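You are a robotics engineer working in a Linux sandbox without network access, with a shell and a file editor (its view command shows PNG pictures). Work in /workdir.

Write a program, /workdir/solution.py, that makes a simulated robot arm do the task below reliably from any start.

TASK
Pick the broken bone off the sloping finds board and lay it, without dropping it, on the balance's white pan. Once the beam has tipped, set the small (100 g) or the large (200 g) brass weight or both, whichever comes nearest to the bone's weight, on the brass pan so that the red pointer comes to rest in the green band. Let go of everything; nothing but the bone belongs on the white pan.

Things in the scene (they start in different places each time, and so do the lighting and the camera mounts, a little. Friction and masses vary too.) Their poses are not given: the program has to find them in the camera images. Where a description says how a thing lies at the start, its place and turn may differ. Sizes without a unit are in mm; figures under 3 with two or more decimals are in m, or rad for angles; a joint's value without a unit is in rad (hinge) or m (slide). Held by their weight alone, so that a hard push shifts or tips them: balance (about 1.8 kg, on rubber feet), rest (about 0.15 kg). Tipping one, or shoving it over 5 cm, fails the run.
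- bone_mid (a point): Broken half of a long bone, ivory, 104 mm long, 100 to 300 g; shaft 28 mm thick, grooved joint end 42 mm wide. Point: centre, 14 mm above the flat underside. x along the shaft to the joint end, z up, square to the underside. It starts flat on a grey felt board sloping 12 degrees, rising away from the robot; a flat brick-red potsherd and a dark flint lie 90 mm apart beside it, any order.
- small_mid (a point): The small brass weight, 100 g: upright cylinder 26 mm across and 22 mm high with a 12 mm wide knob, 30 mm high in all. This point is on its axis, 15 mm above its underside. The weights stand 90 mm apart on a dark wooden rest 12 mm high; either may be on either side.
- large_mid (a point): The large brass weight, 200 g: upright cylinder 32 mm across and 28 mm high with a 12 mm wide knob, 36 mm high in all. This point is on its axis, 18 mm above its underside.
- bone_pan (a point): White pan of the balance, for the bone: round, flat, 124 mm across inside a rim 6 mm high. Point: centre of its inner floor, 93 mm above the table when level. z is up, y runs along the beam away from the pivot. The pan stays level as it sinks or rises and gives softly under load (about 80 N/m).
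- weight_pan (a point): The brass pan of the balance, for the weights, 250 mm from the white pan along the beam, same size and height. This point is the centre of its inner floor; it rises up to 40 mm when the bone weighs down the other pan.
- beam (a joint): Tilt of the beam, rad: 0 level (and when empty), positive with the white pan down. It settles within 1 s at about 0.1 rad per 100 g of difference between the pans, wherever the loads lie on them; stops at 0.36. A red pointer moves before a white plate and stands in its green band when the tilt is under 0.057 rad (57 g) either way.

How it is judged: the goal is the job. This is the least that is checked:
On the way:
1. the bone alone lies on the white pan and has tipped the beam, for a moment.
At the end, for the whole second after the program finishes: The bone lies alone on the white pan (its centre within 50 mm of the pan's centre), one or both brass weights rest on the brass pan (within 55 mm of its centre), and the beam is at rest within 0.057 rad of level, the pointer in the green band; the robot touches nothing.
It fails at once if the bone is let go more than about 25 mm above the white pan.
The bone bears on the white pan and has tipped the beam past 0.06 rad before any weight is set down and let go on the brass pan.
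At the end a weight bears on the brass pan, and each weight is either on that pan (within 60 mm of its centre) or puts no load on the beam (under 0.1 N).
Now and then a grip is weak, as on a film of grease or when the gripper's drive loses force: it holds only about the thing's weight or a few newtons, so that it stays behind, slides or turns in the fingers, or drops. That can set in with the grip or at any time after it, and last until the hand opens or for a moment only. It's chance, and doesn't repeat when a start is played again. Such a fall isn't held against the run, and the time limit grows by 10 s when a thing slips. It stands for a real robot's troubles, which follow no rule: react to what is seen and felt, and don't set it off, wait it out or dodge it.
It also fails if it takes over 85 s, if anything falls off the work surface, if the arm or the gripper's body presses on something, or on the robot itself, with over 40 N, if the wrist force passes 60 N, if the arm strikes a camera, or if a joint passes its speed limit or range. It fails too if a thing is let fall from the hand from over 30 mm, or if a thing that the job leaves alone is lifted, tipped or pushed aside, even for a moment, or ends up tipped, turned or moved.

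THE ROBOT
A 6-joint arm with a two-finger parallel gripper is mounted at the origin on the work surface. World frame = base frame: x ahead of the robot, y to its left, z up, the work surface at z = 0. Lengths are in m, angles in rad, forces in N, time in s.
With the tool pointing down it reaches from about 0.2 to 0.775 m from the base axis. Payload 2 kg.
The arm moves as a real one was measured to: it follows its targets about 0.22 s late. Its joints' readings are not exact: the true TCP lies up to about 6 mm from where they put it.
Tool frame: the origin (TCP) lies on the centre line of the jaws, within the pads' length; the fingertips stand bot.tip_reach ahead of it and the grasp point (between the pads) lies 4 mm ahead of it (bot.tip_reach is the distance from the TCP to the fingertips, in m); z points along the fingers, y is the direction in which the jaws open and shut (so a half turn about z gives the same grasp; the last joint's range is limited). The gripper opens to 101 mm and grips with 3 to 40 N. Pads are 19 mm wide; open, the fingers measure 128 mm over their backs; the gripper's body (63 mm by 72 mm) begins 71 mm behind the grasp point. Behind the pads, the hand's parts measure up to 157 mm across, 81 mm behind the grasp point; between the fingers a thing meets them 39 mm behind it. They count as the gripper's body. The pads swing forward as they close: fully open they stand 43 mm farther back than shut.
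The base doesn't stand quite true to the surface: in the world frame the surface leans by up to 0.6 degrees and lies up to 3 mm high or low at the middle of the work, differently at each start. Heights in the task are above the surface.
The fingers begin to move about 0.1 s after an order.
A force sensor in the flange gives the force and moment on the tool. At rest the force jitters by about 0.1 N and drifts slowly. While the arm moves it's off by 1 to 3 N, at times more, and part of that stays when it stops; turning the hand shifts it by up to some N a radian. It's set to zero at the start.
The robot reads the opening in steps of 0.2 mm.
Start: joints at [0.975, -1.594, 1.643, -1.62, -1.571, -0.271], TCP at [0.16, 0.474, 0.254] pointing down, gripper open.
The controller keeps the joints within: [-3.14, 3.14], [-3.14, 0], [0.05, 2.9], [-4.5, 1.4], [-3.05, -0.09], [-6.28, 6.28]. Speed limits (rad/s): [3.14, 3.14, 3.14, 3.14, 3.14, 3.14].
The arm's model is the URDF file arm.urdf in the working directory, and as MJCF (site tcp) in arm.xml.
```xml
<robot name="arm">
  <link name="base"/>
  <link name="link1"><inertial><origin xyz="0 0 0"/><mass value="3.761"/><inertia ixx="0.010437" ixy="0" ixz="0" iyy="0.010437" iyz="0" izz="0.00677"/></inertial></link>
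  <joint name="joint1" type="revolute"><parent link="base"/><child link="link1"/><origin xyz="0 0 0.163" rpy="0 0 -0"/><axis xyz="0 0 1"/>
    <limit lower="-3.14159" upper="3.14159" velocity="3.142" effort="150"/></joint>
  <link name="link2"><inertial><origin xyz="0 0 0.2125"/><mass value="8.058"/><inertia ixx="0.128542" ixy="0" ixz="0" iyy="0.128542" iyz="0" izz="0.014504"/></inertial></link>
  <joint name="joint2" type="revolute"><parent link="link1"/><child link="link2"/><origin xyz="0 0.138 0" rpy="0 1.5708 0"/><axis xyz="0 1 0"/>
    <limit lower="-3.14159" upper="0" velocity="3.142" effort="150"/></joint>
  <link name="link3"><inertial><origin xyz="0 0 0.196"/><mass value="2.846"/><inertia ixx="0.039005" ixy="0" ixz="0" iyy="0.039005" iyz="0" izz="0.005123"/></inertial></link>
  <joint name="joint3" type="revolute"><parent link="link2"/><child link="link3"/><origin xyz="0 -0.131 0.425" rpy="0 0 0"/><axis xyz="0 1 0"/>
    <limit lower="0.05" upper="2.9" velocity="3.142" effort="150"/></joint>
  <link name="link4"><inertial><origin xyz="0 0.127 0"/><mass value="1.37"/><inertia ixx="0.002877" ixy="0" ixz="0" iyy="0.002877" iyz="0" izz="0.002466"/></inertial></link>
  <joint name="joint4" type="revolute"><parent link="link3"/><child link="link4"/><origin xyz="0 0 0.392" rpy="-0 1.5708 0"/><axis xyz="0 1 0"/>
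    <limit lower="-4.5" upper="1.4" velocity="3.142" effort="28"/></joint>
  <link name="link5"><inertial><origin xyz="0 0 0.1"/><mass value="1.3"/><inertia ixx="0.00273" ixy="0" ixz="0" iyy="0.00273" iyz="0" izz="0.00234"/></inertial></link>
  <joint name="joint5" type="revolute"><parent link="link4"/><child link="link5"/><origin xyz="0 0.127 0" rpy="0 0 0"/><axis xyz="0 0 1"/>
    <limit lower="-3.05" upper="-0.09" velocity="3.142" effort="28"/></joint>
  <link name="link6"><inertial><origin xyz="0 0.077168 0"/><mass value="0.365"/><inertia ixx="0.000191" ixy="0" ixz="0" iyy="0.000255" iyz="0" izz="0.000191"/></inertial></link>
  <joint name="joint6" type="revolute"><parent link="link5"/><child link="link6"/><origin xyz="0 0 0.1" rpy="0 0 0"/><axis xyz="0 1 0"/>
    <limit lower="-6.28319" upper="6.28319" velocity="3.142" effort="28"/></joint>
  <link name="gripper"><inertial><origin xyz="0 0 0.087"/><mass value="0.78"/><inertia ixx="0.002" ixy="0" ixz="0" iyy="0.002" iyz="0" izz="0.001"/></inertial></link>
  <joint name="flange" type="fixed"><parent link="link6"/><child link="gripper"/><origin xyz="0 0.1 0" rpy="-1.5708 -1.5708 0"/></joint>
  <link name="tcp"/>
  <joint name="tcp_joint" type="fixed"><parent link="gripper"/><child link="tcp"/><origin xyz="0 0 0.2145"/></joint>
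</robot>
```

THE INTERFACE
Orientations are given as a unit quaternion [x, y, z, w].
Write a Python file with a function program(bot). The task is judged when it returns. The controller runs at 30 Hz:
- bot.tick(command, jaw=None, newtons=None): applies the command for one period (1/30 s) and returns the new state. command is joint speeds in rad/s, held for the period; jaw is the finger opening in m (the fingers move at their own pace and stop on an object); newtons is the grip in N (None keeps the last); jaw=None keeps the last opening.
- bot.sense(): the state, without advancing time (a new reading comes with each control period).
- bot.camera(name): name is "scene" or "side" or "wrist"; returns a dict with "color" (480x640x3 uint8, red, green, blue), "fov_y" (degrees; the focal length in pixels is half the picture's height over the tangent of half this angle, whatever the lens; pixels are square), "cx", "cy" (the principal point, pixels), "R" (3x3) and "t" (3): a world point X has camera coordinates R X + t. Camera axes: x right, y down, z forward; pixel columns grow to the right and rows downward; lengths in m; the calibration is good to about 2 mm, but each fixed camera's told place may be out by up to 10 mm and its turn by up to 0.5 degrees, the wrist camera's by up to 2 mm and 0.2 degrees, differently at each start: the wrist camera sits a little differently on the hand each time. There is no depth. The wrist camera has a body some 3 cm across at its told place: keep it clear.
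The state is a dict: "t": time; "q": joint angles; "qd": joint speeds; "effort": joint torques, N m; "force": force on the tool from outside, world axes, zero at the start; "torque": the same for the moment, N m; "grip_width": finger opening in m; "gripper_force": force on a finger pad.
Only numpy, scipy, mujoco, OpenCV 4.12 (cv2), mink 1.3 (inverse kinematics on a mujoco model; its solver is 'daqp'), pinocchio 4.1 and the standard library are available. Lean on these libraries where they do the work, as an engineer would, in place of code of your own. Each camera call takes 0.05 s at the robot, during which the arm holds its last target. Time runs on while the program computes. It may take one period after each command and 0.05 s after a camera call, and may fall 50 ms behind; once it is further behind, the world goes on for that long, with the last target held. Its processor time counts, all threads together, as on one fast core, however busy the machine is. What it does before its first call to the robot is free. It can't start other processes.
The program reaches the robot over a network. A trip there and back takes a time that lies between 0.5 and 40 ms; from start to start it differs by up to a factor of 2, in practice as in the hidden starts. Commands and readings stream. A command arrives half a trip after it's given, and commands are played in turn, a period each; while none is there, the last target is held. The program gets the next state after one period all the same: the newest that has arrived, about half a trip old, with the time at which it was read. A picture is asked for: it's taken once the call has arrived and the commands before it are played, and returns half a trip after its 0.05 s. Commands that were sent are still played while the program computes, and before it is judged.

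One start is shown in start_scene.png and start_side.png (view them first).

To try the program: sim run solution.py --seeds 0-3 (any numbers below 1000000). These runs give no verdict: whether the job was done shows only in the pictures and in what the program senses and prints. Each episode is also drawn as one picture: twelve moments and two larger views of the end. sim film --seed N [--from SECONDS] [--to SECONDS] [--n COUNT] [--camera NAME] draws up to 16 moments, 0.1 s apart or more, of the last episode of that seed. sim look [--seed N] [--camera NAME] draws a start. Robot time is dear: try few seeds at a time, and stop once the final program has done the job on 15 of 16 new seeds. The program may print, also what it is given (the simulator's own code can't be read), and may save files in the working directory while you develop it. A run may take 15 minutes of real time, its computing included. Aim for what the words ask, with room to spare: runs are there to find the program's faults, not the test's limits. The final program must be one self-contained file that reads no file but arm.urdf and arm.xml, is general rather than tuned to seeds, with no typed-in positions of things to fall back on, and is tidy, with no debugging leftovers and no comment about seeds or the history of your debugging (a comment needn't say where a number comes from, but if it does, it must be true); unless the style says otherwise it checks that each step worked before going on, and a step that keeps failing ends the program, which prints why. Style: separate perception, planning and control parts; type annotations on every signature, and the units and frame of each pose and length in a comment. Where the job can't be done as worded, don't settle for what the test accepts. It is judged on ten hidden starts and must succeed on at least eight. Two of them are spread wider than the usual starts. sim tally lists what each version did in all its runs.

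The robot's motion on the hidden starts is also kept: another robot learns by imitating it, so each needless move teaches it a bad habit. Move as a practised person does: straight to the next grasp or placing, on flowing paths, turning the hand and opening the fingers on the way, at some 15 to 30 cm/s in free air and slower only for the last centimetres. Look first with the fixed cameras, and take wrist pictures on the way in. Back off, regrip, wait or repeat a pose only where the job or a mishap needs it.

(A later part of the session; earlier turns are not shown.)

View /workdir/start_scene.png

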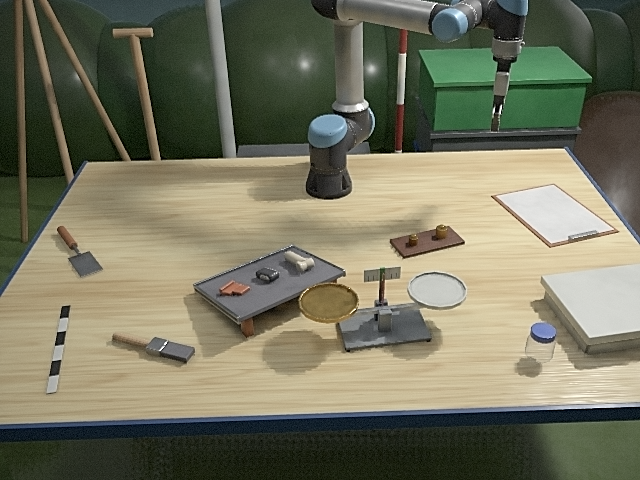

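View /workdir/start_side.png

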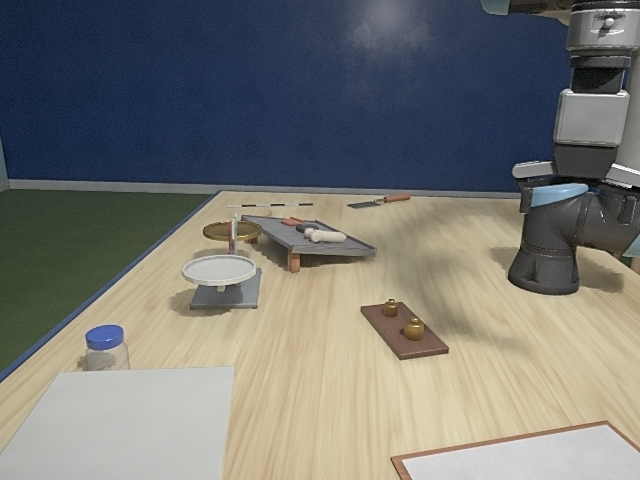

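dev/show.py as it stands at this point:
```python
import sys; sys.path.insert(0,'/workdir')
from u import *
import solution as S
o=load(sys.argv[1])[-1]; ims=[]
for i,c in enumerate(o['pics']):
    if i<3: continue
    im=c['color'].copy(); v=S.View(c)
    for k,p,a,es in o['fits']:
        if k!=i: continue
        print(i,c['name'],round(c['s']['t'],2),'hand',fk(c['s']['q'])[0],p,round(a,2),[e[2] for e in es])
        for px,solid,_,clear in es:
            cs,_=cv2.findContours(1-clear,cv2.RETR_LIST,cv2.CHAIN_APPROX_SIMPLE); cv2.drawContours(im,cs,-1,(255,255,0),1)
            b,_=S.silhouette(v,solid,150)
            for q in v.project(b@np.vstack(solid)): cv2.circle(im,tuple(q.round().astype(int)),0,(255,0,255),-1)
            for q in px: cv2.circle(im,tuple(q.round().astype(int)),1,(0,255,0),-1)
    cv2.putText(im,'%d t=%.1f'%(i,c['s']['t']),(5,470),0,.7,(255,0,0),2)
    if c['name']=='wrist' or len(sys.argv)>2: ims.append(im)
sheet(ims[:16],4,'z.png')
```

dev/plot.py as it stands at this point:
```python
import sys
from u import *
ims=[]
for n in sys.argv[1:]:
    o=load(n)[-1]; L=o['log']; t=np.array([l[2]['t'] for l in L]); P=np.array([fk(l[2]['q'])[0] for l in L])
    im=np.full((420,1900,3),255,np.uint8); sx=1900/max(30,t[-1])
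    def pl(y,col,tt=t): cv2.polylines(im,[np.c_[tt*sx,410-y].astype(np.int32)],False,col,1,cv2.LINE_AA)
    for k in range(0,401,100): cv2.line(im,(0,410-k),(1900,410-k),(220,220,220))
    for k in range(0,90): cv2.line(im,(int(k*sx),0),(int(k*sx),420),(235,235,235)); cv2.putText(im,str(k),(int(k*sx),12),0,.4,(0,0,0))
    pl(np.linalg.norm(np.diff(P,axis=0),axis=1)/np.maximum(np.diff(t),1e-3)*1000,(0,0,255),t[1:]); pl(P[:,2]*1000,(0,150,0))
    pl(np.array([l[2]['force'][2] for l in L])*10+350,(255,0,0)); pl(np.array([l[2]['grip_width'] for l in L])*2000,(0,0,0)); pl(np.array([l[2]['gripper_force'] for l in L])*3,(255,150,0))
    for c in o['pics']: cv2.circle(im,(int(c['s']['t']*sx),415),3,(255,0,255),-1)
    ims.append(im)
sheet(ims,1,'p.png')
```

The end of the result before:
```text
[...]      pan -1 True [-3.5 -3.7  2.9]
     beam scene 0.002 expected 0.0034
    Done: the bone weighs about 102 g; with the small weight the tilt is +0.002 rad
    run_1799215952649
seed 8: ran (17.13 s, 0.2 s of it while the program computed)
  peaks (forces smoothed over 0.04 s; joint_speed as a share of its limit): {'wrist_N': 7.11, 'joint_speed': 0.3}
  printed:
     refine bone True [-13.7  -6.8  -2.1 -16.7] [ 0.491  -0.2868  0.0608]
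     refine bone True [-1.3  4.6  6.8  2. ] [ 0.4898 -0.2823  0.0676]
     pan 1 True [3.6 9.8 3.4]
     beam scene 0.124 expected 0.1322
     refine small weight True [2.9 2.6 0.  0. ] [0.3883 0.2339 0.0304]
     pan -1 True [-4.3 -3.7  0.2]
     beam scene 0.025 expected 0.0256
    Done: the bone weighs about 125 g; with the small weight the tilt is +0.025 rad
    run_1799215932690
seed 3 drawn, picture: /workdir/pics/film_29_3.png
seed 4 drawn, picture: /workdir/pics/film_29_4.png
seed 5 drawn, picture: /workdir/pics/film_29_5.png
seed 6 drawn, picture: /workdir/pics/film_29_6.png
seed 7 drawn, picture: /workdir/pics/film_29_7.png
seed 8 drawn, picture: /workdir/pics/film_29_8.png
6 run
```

```bash
cd /workdir; python dev/show.py run_1799215941849 >/dev/null; cp pics/z.png pics/z2.png; python dev/show.py run_1799215952649 | head -30; python dev/plot.py run_1799215941849 run_1799215923872 run_1799215932690
```

View /workdir/pics/z2.png

View /workdir/pics/z.png

View /workdir/pics/p.png

```text
3 wrist 3.41 hand [ 0.3519 -0.2326  0.1699] [ 0.427  -0.3814  0.0653 -3.3003 -0.1084 -0.1792] 0.29 [63]
4 wrist 4.63 hand [ 0.3862 -0.3646  0.1532] [ 0.4279 -0.3805  0.0662 -3.7539 -0.1084 -0.1792] 0.38 [63]
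5 wrist 4.72 hand [ 0.3864 -0.3652  0.1531] [ 0.4282 -0.3802  0.0675 -3.7535 -0.1084 -0.1792] 0.35 [63]
6 wrist 4.83 hand [ 0.3865 -0.3657  0.153 ] [ 0.427  -0.3799  0.0661 -3.7537 -0.1084 -0.1792] 0.29 [63]
9 wrist 6.41 hand [ 0.3866 -0.3659  0.153 ] [ 0.4285 -0.3822  0.0618 -0.4027 -0.1269 -0.195 ] 0.88 [64]
10 wrist 7.03 hand [ 0.4136 -0.3738  0.1333] [ 0.4283 -0.3819  0.0625 -0.4041 -0.1396 -0.2005] 0.87 [61]
11 wrist 11.21 hand [0.5223 0.2754 0.1495] [-0.0006  0.      0.0009  0.0033] 0.73 [33]
11 wrist 11.21 hand [0.5223 0.2754 0.1495] [ 0.6208  0.1666  0.094  -0.108   0.      0.      0.    ] 0.42 [45]
12 wrist 12.03 hand [0.6363 0.2877 0.1485] [-0.0009  0.     -0.      0.0049] 0.64 [33]
12 wrist 12.03 hand [0.6363 0.2877 0.1485] [ 0.62    0.1674  0.0936 -0.108   0.      0.      0.    ] 0.49 [63]
13 wrist 17.92 hand [ 0.4171 -0.3735  0.1346] [ 0.4262 -0.381   0.0628 -0.3986 -0.142  -0.2047] 0.86 [63]
14 wrist 17.97 hand [ 0.4163 -0.3729  0.1384] [ 0.4262 -0.3811  0.0621 -0.4007 -0.1459 -0.2011] 0.89 [63]
15 wrist 22.66 hand [0.5249 0.2761 0.1495] [-0.0001 -0.0001  0.0008  0.0058] 0.75 [32]
15 wrist 22.66 hand [0.5249 0.2761 0.1495] [ 0.6209  0.1672  0.0936 -0.108   0.      0.      0.    ] 0.43 [46]
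16 wrist 23.48 hand [0.6362 0.2877 0.1485] [-0.0001 -0.0001  0.0002 -0.0021] 0.73 [33]
16 wrist 23.48 hand [0.6362 0.2877 0.1485] [ 0.62    0.1674  0.0936 -0.108   0.      0.      0.    ] 0.49 [63]
17 wrist 29.36 hand [ 0.4149 -0.3722  0.1342] [ 0.4243 -0.3806  0.0619 -0.3975 -0.1526 -0.2023] 0.87 [63]
18 wrist 29.42 hand [ 0.414  -0.3715  0.1386] [ 0.4244 -0.3806  0.0622 -0.3981 -0.1552 -0.2022] 0.87 [63]
19 wrist 34.1 hand [0.5235 0.2758 0.1495] [-0.0002  0.      0.     -0.0112] 0.67 [33]
19 wrist 34.1 hand [0.5235 0.2758 0.1495] [ 0.6213  0.1677  0.0939 -0.108   0.      0.      0.    ] 0.41 [46]
20 wrist 34.92 hand [0.6362 0.2877 0.1485] [-0.0002 -0.0001  0.0001  0.0034] 0.72 [32]
20 wrist 34.92 hand [0.6362 0.2877 0.1485] [ 0.6202  0.1673  0.0938 -0.108   0.      0.      0.    ] 0.52 [63]
22 wrist 38.23 hand [0.3779 0.2576 0.11  ] [ 0.371   0.2412  0.0278 -0.108   0.      0.    ] 0.87 [90]
23 wrist 40.94 hand [0.5033 0.0765 0.1634] [ 0.6167  0.1636  0.0967 -0.108   0.      0.      0.102 ] 0.78 [45]
```

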